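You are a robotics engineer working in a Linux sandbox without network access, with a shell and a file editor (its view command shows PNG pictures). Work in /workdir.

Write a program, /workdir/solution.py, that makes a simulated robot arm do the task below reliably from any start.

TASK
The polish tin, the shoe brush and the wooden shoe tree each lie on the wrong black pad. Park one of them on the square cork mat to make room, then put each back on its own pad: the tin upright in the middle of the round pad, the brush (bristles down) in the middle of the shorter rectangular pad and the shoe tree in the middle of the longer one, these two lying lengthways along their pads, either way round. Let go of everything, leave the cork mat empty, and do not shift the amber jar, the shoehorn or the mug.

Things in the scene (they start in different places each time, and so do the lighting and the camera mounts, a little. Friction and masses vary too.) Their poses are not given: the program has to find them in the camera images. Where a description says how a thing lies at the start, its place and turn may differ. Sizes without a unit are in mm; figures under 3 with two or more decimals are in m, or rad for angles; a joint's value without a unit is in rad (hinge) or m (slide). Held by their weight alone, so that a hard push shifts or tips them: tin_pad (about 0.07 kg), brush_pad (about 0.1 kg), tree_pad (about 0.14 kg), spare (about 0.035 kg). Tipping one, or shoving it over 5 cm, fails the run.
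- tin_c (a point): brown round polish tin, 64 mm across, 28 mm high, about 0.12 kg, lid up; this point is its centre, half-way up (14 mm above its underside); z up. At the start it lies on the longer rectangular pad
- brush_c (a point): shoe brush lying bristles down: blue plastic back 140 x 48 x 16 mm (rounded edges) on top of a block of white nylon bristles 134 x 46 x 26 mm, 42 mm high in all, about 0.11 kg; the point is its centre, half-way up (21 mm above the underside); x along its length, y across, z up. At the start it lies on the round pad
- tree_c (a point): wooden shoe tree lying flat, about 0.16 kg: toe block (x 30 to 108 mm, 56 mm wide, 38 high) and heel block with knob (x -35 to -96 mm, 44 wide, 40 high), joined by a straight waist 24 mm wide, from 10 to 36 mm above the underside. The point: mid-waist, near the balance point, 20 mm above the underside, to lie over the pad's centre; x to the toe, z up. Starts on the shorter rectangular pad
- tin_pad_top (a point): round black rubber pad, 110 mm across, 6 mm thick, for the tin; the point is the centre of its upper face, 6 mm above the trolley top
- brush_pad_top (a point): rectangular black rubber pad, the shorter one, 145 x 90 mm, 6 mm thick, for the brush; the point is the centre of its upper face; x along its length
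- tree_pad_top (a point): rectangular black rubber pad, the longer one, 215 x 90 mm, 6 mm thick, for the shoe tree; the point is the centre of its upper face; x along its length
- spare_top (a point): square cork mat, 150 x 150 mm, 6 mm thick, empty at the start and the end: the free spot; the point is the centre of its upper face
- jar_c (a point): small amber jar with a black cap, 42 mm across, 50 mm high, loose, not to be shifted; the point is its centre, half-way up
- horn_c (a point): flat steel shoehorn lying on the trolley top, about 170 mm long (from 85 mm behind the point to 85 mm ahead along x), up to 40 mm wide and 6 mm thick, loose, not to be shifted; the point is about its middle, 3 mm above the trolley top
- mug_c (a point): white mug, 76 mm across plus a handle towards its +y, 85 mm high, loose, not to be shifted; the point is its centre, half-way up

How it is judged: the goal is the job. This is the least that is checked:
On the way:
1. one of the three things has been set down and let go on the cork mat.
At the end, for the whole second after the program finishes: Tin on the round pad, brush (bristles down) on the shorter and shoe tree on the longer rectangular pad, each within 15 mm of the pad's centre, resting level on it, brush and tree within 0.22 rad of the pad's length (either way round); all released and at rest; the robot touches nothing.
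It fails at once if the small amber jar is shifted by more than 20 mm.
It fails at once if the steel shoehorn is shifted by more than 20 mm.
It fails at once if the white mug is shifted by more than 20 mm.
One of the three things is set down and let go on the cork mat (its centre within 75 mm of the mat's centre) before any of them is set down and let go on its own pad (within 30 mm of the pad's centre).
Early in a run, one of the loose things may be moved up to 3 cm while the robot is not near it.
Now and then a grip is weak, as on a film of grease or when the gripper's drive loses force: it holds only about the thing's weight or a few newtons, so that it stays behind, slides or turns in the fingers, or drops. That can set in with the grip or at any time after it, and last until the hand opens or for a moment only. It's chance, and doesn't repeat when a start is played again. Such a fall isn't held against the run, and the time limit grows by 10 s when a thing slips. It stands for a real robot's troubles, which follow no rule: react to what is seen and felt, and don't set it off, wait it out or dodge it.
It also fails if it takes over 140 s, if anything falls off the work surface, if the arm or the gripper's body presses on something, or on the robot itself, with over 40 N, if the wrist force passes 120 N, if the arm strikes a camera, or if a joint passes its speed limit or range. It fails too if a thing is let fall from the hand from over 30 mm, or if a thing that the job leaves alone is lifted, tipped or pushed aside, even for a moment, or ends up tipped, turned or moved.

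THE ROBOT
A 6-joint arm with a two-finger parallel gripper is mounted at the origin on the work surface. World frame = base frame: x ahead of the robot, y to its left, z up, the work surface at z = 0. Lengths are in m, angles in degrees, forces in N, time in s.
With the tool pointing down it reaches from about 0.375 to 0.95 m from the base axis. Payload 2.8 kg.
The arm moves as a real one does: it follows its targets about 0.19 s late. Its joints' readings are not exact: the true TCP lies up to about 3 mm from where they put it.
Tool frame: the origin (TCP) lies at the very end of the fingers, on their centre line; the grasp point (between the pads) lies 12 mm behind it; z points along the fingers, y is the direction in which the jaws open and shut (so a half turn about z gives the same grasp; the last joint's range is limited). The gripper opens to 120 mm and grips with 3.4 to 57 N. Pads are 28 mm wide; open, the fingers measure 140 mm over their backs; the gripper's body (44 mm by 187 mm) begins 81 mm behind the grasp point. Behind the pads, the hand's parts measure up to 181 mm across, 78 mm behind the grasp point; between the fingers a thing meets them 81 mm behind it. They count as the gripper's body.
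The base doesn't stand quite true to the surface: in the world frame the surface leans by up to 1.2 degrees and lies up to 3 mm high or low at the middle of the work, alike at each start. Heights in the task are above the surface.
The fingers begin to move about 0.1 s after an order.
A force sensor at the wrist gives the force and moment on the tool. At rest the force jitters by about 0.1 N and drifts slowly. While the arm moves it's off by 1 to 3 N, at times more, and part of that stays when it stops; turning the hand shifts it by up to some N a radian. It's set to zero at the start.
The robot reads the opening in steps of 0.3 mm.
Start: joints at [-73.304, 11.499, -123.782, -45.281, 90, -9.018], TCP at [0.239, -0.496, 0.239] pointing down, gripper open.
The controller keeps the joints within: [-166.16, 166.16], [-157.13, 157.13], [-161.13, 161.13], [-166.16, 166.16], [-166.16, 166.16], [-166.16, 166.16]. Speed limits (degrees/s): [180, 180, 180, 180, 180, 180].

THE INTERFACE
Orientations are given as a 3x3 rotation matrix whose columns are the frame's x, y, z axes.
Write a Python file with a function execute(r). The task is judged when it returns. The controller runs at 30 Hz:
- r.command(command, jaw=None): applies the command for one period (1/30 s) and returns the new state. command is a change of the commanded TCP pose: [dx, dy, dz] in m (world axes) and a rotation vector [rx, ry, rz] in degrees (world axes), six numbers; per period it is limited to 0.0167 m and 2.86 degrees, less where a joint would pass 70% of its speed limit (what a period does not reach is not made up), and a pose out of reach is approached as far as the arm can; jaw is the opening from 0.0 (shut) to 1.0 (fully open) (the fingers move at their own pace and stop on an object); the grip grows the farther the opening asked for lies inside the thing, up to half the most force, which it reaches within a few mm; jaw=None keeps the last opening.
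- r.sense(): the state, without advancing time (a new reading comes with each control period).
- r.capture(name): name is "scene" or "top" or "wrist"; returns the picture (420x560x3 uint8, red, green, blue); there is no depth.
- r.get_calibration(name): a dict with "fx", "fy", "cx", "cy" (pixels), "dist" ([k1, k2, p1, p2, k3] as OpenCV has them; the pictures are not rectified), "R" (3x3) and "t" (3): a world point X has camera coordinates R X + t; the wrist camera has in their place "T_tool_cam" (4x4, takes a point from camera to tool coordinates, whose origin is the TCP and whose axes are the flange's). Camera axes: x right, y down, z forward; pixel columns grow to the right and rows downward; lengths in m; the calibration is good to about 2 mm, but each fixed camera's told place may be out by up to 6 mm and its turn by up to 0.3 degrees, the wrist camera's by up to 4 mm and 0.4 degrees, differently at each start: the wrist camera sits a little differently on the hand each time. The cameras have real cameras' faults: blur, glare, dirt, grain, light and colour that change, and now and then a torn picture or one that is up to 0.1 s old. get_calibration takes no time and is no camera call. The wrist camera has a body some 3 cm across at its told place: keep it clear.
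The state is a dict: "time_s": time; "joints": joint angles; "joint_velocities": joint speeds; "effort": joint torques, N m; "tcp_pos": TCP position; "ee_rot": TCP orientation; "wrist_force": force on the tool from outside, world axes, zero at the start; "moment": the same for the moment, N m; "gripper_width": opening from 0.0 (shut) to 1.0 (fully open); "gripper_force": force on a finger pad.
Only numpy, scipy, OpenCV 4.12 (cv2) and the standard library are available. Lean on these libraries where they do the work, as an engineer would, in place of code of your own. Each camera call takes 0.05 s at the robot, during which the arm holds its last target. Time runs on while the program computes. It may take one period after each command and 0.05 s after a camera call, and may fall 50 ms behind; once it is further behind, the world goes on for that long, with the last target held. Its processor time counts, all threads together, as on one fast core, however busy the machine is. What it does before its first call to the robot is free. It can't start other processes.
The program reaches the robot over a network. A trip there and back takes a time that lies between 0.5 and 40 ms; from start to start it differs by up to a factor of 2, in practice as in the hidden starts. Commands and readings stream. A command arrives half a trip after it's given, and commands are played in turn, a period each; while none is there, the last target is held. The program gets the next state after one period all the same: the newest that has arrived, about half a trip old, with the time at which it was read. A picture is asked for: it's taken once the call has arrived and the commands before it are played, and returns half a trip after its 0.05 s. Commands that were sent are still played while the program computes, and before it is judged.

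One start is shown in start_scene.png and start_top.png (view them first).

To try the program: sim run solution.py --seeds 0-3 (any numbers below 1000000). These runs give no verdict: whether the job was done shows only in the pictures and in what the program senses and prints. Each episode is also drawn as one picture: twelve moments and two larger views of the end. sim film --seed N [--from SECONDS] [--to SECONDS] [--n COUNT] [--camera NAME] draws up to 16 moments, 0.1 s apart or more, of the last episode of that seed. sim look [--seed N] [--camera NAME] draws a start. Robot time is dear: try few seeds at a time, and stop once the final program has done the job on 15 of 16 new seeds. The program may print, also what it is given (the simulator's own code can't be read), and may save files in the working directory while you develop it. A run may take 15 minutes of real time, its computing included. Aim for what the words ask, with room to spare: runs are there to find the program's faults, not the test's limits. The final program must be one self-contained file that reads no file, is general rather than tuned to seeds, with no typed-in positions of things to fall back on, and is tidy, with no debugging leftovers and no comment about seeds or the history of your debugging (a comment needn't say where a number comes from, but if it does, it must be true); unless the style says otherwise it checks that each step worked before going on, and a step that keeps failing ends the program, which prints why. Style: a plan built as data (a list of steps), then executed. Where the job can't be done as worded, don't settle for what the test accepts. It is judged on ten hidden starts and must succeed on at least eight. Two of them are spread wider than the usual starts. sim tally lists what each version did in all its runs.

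```bash
cd /workdir; ls -la; sim --help; nproc; python3 -V
```

View /workdir/start_scene.png

View /workdir/start_top.png

```text
total 512
drwxr-xr-x  3 agent agent   4096 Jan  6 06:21 .
drwxr-xr-x 23 root  root    4096 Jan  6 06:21 ..
drwxr-xr-x  2 agent agent   4096 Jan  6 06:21 pics
-rw-r--r--  1 agent agent 232009 Jan  1  1970 start_scene.png
-rw-r--r--  1 agent agent 276382 Jan  1  1970 start_top.png
usage: sim [-h] {run,look,film,tally} ...

positional arguments:
  {run,look,film,tally}

options:
  -h, --help            show this help message and exit
4
Python 3.13.15
```

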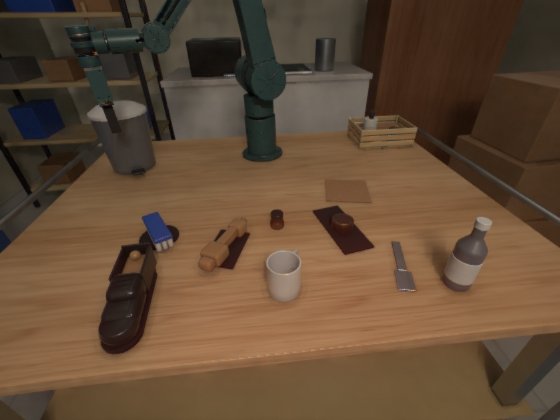

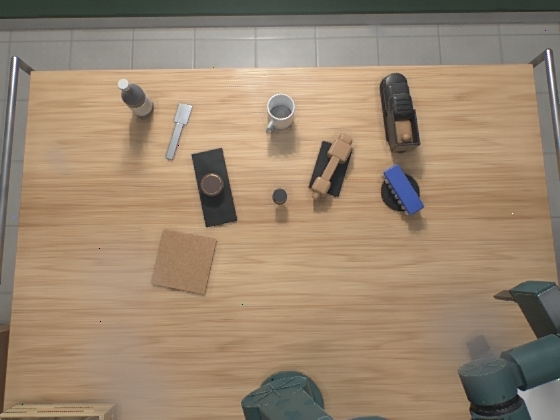

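```bash
cd /workdir; for c in run look film tally; do sim $c --help; done; ls pics; for s in 1 2 3; do sim look --seed $s --camera top; done; sim look --seed 1 --camera wrist; ls pics
```

```text
usage: sim run [-h] [--seeds SEEDS] [--film] program

positional arguments:
  program

options:
  -h, --help     show this help message and exit
  --seeds SEEDS
  --film
usage: sim look [-h] [--seed SEED] [--camera CAMERA]

options:
  -h, --help       show this help message and exit
  --seed SEED
  --camera CAMERA
usage: sim film [-h] [--seed SEED] [--from START] [--to STOP] [--n N]
                [--camera CAMERA]

options:
  -h, --help       show this help message and exit
  --seed SEED
  --from START
  --to STOP
  --n N
  --camera CAMERA
usage: sim tally [-h] [program]

positional arguments:
  program

options:
  -h, --help  show this help message and exit
picture: /workdir/pics/look_1.png
picture: /workdir/pics/look_2.png
picture: /workdir/pics/look_3.png
picture: /workdir/pics/look_4.png
look_1.png
look_2.png
look_3.png
look_4.png
```

View /workdir/pics/look_1.png

View /workdir/pics/look_2.png

View /workdir/pics/look_3.png

View /workdir/pics/look_4.png

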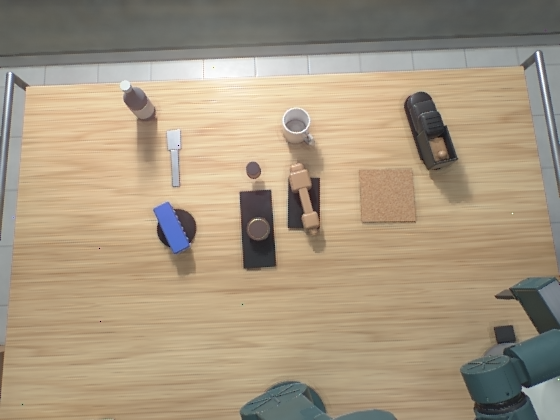

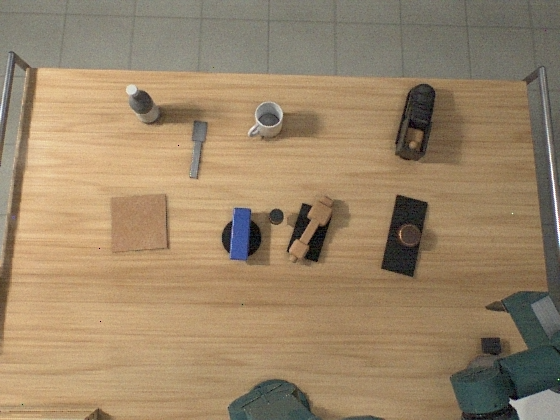

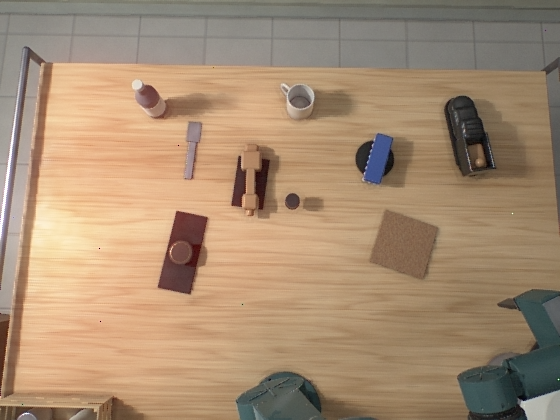

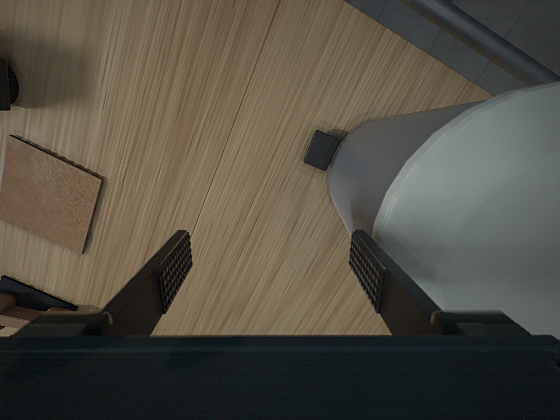

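```bash
cd /workdir; mkdir -p data; cat > probe.py <<'E'
import numpy as np, cv2, pickle, time, os
from scipy.spatial.transform import Rotation as Ro
def execute(r):
    np.set_printoptions(precision=4, suppress=True)
    s=r.sense(); print(s)
    cal={n:r.get_calibration(n) for n in ('top','scene','wrist')}
    print(cal)
    D={'cal':cal,'top':[r.capture('top') for _ in range(3)],'scene':[r.capture('scene') for _ in range(3)],'wrist':[(r.sense(),r.capture('wrist'))]}
    pickle.dump(D,open('/workdir/data/p0.pkl','wb'))
E
sim run probe.py --seeds 0; ls data pics
```

```text
seed 0: ran (1.93 s)
  peaks (forces smoothed over 0.04 s; joint_speed as a share of its limit): {'wrist_N': 0.14, 'joint_speed': 0.0}
  printed:
    {'time_s': 0.0, 'joints': array([ -73.3097,   11.7816, -123.798 ,  -45.0146,   89.9981,   -9.0216]), 'joint_velocities': array([ 0.1055, -0.042 , -0.162 , -0.0378, -0.0562, -0.0156]), 'effort': array([  0.1149, -23.4516,  23.364 ,  -3.8674,  -0.0056,   0.0134]), 'tcp_pos': array([ 0.2381, -0.4939,  0.2348]), 'ee_rot': array([[ 0.4338, -0.901 , -0.0029],
           [-0.9009, -0.4338,  0.0094],
           [-0.0097, -0.0015, -1.    ]]), 'wrist_force': array([0., 0., 0.]), 'moment': array([-0.    , -0.0005,  0.0003]), 'gripper_force': 0.0, 'gripper_width': 1.0001332445036641}
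    {'top': {'fx': 432.41625, 'fy': 432.41625, 'cx': 276.805, 'cy': 189.98749999999998, 'dist': array([0., 0., 0., 0., 0.]), 'R': array([[-0.0073, -0.9998,  0.0177],
           [-0.9798,  0.0037, -0.1999],
           [ 0.1998, -0.0188, -0.9797]]), 't': array([0.0079, 0.5853, 1.0836])}, 'scene': {'fx': 288.3222222222222, 'fy': 288.3222222222222, 'cx': 279.5, 'cy': 209.5, 'dist': array([-0.0091,  0.0116,  0.    ,  0.    ,  0.    ]), 'R': array([[ 0.0523,  0.9986, -0.0094],
           [ 0.5833, -0.0382, -0.8114],
           [-0.8106,  0.037 , -0.5845]]), 't': array([-0.0488, -0.2905,  1.3247])}, 'wrist': {'fx': 234.325, 'fy': 251.05499999999998, 'cx': 269.49, 'cy': 201.13500000000002, 'dist': array([0., 0., 0., 0., 0.]), 'T_tool_cam': array([[ 0.0002, -0.9576, -0.2883,  0.0831],
           [ 1.    ,  0.0001,  0.0003, -0.0033],
           [-0.0003, -0.2883,  0.9576, -0.1619],
           [ 0.    ,  0.    ,  0.    ,  1.    ]])}}
1 run
data:
p0.pkl

pics:
look_1.png
look_2.png
look_3.png
look_4.png
```

```bash
cd /workdir; mkdir -p tops; for s in $(seq 4 39); do f=$(sim look --seed $s --camera top | awk '{print $2}'); mv $f tops/$s.png; done; cp start_top.png tops/0.png; for s in 1 2 3; do cp pics/look_$s.png tops/$s.png; done
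python3 -c "
import cv2,numpy as np
for k in range(2):
    ims=[cv2.imread(f'tops/{s}.png')[40:340,20:540] for s in range(4+k*18,22+k*18)]
    cv2.imwrite(f'm{k}.png',np.vstack([np.hstack(ims[i*3:i*3+3]) for i in range(6)]))
"
```

View /workdir/m0.png

View /workdir/m1.png

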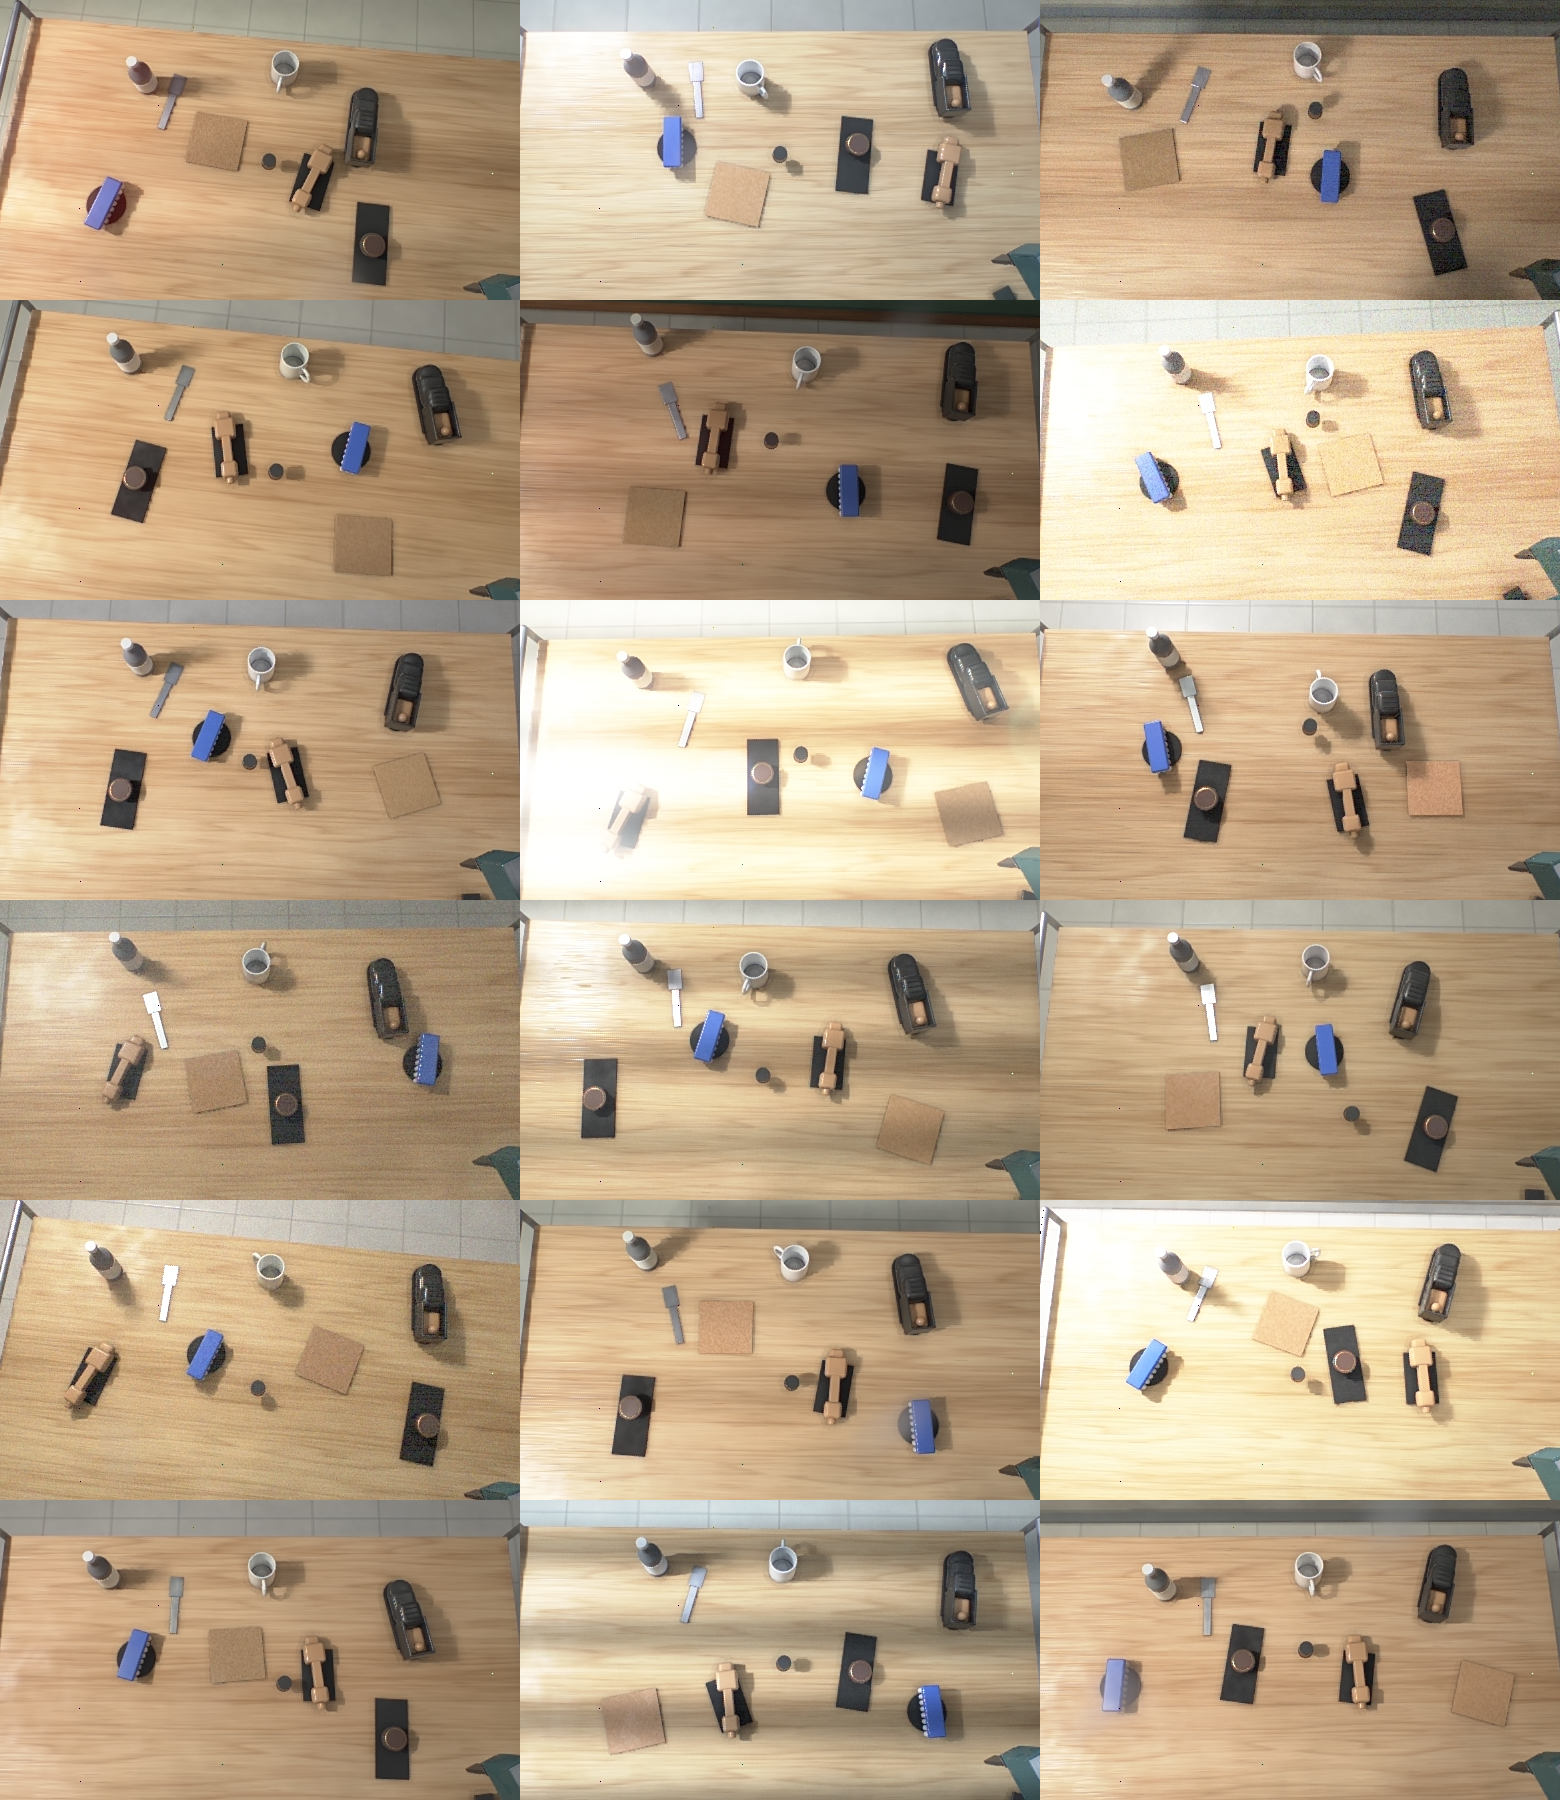

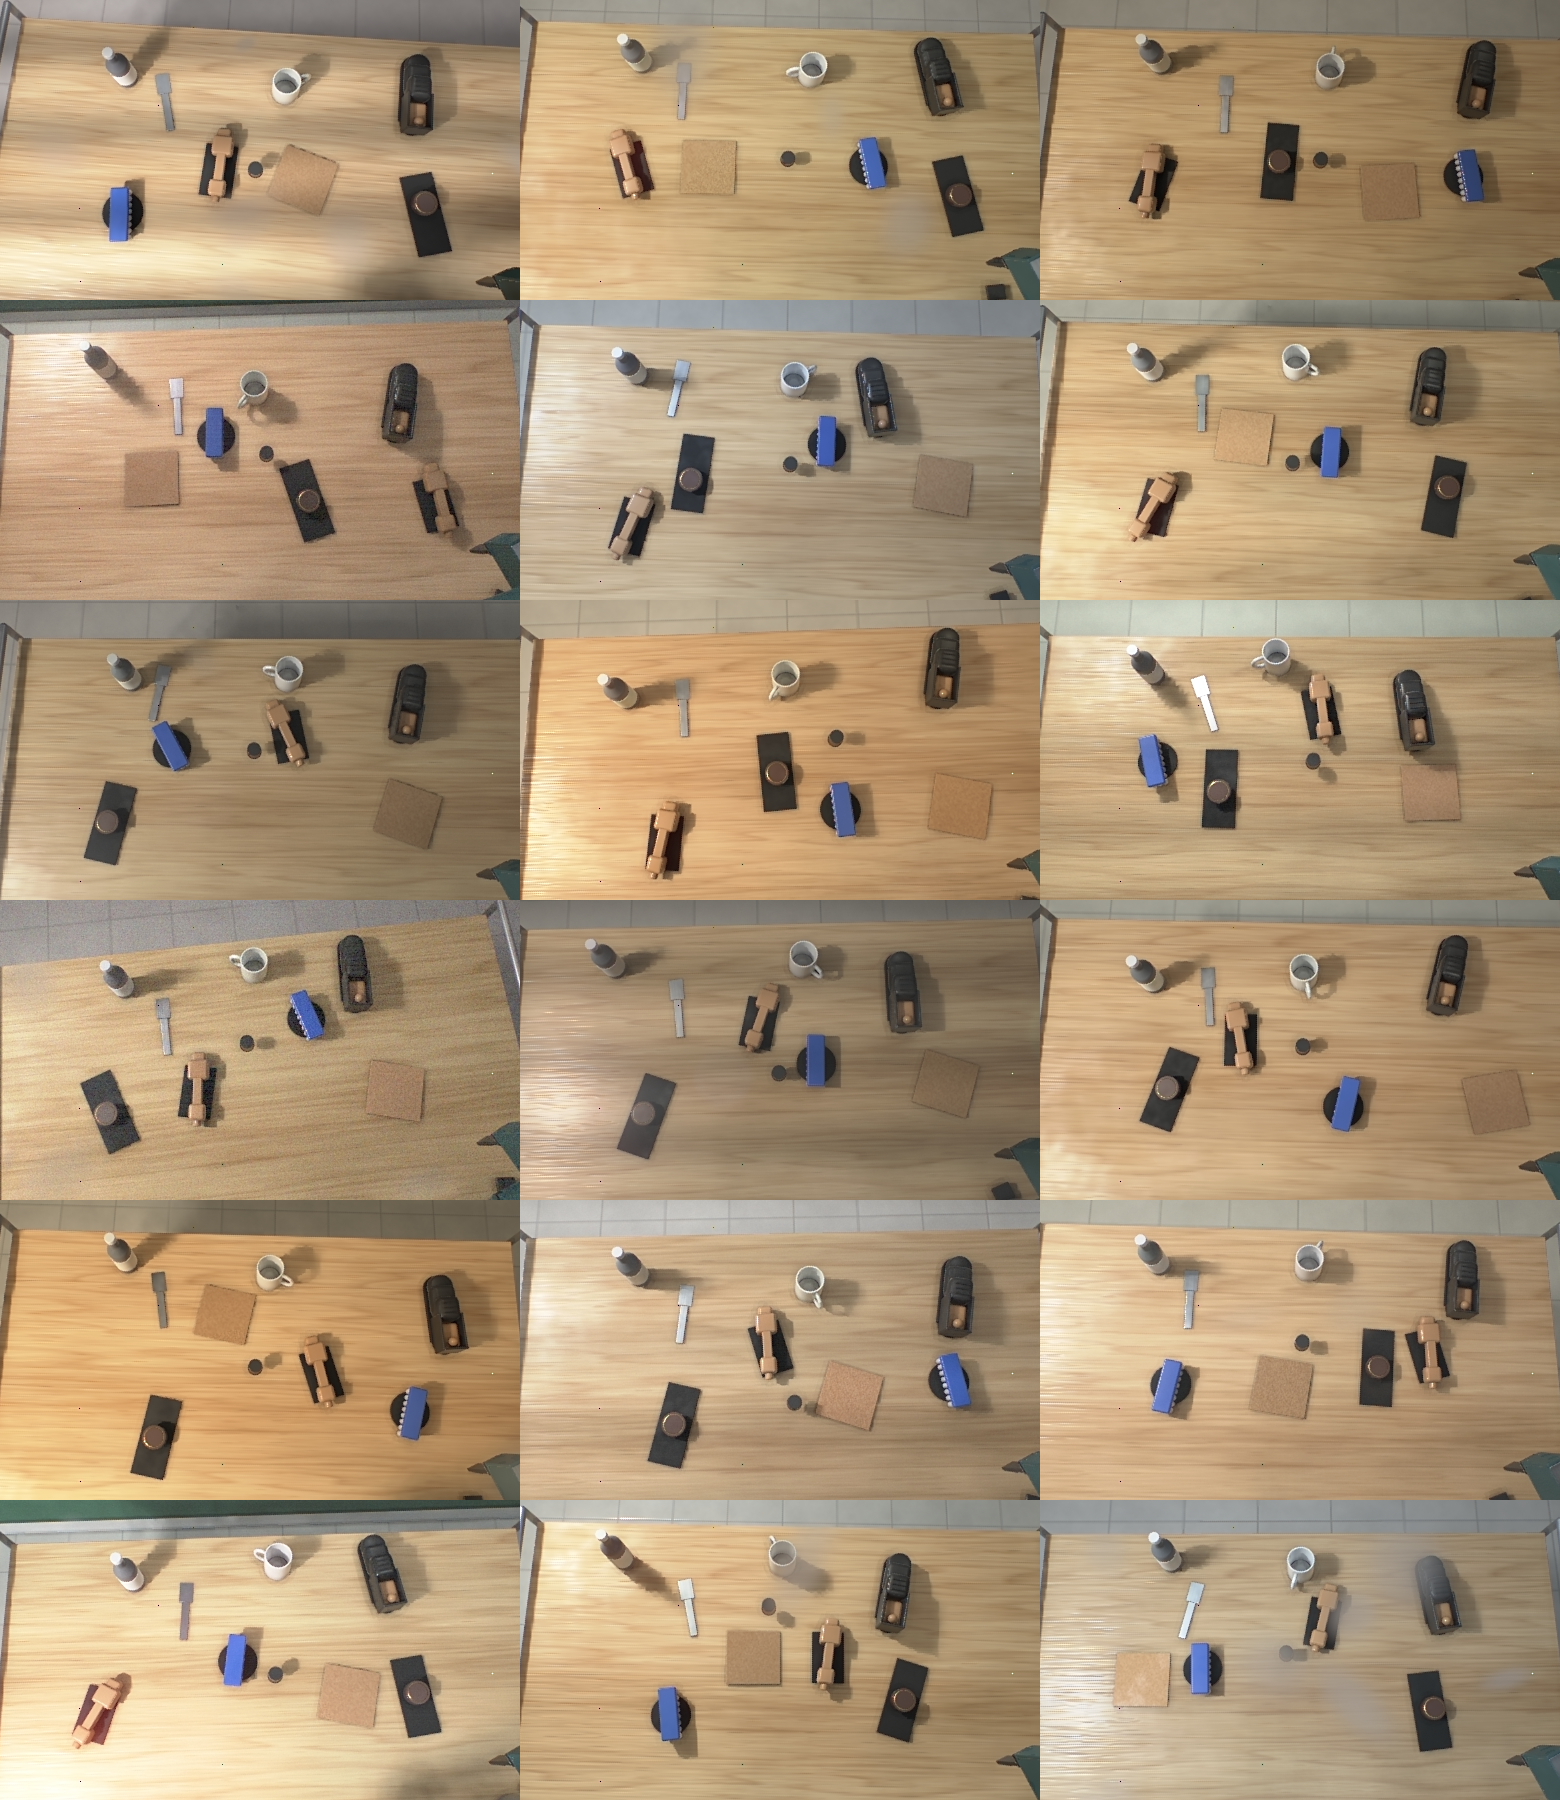

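```bash
cd /workdir; cat > probe.py <<'E'
import numpy as np, cv2, pickle, time, os
from scipy.spatial.transform import Rotation as Ro
def down(yaw):
    c,s=np.cos(yaw),np.sin(yaw); return np.array([[c,s,0],[s,-c,0],[0,0,-1.]])
def execute(r):
    np.set_printoptions(precision=4, suppress=True)
    s=r.sense()
    cal={n:r.get_calibration(n) for n in ('top','scene','wrist')}
    D={'cal':cal,'top':[r.capture('top') for _ in range(3)],'scene':[r.capture('scene') for _ in range(3)],'wrist':[],'log':[]}
    def move(p,yaw,v=0.35,settle=12):
        s=r.sense(); d=np.array(p)-s['tcp_pos']; w=Ro.from_matrix(down(yaw)@s['ee_rot'].T).as_rotvec(degrees=True)
        n=int(max(8,30*1.57*np.linalg.norm(d)/v,30*1.57*np.linalg.norm(w)/70))
        for f in np.diff((1-np.cos(np.linspace(0,np.pi,n+1)))/2): D['log'].append(r.command(np.r_[d*f,w*f]))
        for i in range(settle): D['log'].append(r.command(np.zeros(6)))
        s=r.sense(); print(s['time_s'],s['tcp_pos']-p,Ro.from_matrix(down(yaw)@s['ee_rot'].T).as_rotvec(degrees=True),s['wrist_force'])
    for y in (-0.3,-0.1,0.1,0.3):
        move([0.5,y,0.15],0)
        D['wrist'].append((r.sense(),r.capture('wrist')))
    k=len(os.listdir('/workdir/data'))
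    pickle.dump(D,open('/workdir/data/p%d_%d.pkl'%(k,int(abs(cal['top']['t'][0])*1e6)),'wb'))
E
rm data/*; sim run probe.py --seeds 8-13; ls data pics
```

```text
seed 8: ran (7.95 s)
  peaks (forces smoothed over 0.04 s; joint_speed as a share of its limit): {'wrist_N': 1.77, 'joint_speed': 0.22}
  printed:
    2.425 [-0.0003 -0.0021  0.0039] [0.097  0.5245 0.1033] [ 0.689   0.1045 -0.1428]
    3.825 [ 0.001  -0.0004 -0.0002] [-0.061   0.0458 -0.0638] [ 1.2299  0.0442 -0.0971]
    5.1833 [-0.0005 -0.0004  0.0009] [ 0.0385  0.1256 -0.0003] [ 0.5581 -0.1721  0.0735]
    6.5417 [ 0.0001 -0.0007 -0.0007] [ 0.0789 -0.0884 -0.0127] [ 0.8647 -0.1489 -0.1276]
seed 9: ran (7.95 s)
  peaks (forces smoothed over 0.04 s; joint_speed as a share of its limit): {'wrist_N': 1.77, 'joint_speed': 0.22}
  printed:
    2.4167 [-0.0003 -0.002   0.0038] [0.0992 0.5195 0.1052] [ 0.1013  0.5977 -0.0879]
    3.8083 [ 0.0009 -0.0003 -0.0002] [-0.0634  0.0421 -0.0623] [ 0.0816  0.2386 -0.228 ]
    5.175 [-0.0005 -0.0004  0.0009] [ 0.0384  0.1315 -0.0008] [-0.2046  0.1483  0.0401]
    6.5417 [ 0.0001 -0.0007 -0.0007] [ 0.0769 -0.0848 -0.0144] [ 0.4425  0.6547 -0.3002]
seed 10: ran (7.88 s)
  peaks (forces smoothed over 0.04 s; joint_speed as a share of its limit): {'wrist_N': 1.77, 'joint_speed': 0.22}
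  printed:
    2.3917 [-0.0002 -0.0021  0.0039] [0.098  0.5278 0.1008] [-0.0362 -0.2955 -0.0162]
    3.775 [ 0.001  -0.0003 -0.0002] [-0.0605  0.0496 -0.058 ] [ 0.1558 -0.5366  0.4713]
    5.1333 [-0.0005 -0.0004  0.0008] [ 0.0363  0.1178 -0.0015] [-0.3473 -0.378  -0.3764]
    6.4833 [ 0.0001 -0.0007 -0.0007] [ 0.0805 -0.09   -0.0122] [ 0.1484 -0.3216  0.0647]
seed 11: ran (7.95 s)
  peaks (forces smoothed over 0.04 s; joint_speed as a share of its limit): {'wrist_N': 1.77, 'joint_speed': 0.22}
  printed:
    2.425 [-0.0003 -0.0021  0.0039] [0.096  0.5278 0.1091] [ 0.2099 -0.1658  0.4864]
    3.825 [ 0.001  -0.0004 -0.0002] [-0.0618  0.0475 -0.0612] [ 0.6014 -0.26   -0.3163]
    5.1833 [-0.0005 -0.0004  0.0009] [ 0.0393  0.1291 -0.0019] [0.2212 0.3291 0.2134]
    6.5417 [ 0.0002 -0.0007 -0.0007] [ 0.0823 -0.0849 -0.0158] [ 0.2318  0.1076 -0.0002]
seed 12: ran (7.94 s)
  peaks (forces smoothed over 0.04 s; joint_speed as a share of its limit): {'wrist_N': 1.77, 'joint_speed': 0.22}
  printed:
    2.4083 [-0.0003 -0.002   0.0039] [0.0957 0.5239 0.1051] [ 0.0329 -0.2285 -0.1377]
    3.8083 [ 0.0009 -0.0003 -0.0002] [-0.0632  0.0437 -0.0655] [-0.1005 -0.2048 -0.1709]
    5.1667 [-0.0005 -0.0004  0.0009] [0.0337 0.1238 0.0018] [-0.2924  0.3583  0.2161]
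    6.5333 [ 0.0001 -0.0007 -0.0007] [ 0.0753 -0.0845 -0.0206] [-0.1117 -0.1333 -0.2016]
seed 13: ran (7.91 s)
  peaks (forces smoothed over 0.04 s; joint_speed as a share of its limit): {'wrist_N': 1.76, 'joint_speed': 0.22}
  printed:
    2.4083 [-0.0002 -0.002   0.0039] [0.098  0.5242 0.0989] [ 0.2691 -0.3714  0.0489]
    3.7917 [ 0.0009 -0.0003 -0.0002] [-0.0599  0.0425 -0.0588] [ 0.3423 -0.1573  0.231 ]
    5.15 [-0.0005 -0.0004  0.0008] [0.0343 0.118  0.0028] [ 0.893  -0.2059  0.269 ]
    6.5 [ 0.0002 -0.0007 -0.0007] [ 0.0778 -0.0853 -0.0089] [ 0.4152 -0.1633 -0.0401]
seed 8 drawn, picture: /workdir/pics/film_7_8.png
seed 9 drawn, picture: /workdir/pics/film_7_9.png
seed 10 drawn, picture: /workdir/pics/film_7_10.png
seed 11 drawn, picture: /workdir/pics/film_7_11.png
seed 12 drawn, picture: /workdir/pics/film_7_12.png
seed 13 drawn, picture: /workdir/pics/film_7_13.png
6 run
data:
p0_39463.pkl
p1_17582.pkl
p2_13717.pkl
p3_29891.pkl
p4_4466.pkl
p5_23281.pkl

pics:
film_7_10.png
film_7_11.png
film_7_12.png
film_7_13.png
film_7_8.png
film_7_9.png
look_1.png
look_2.png
look_3.png
look_4.png
```

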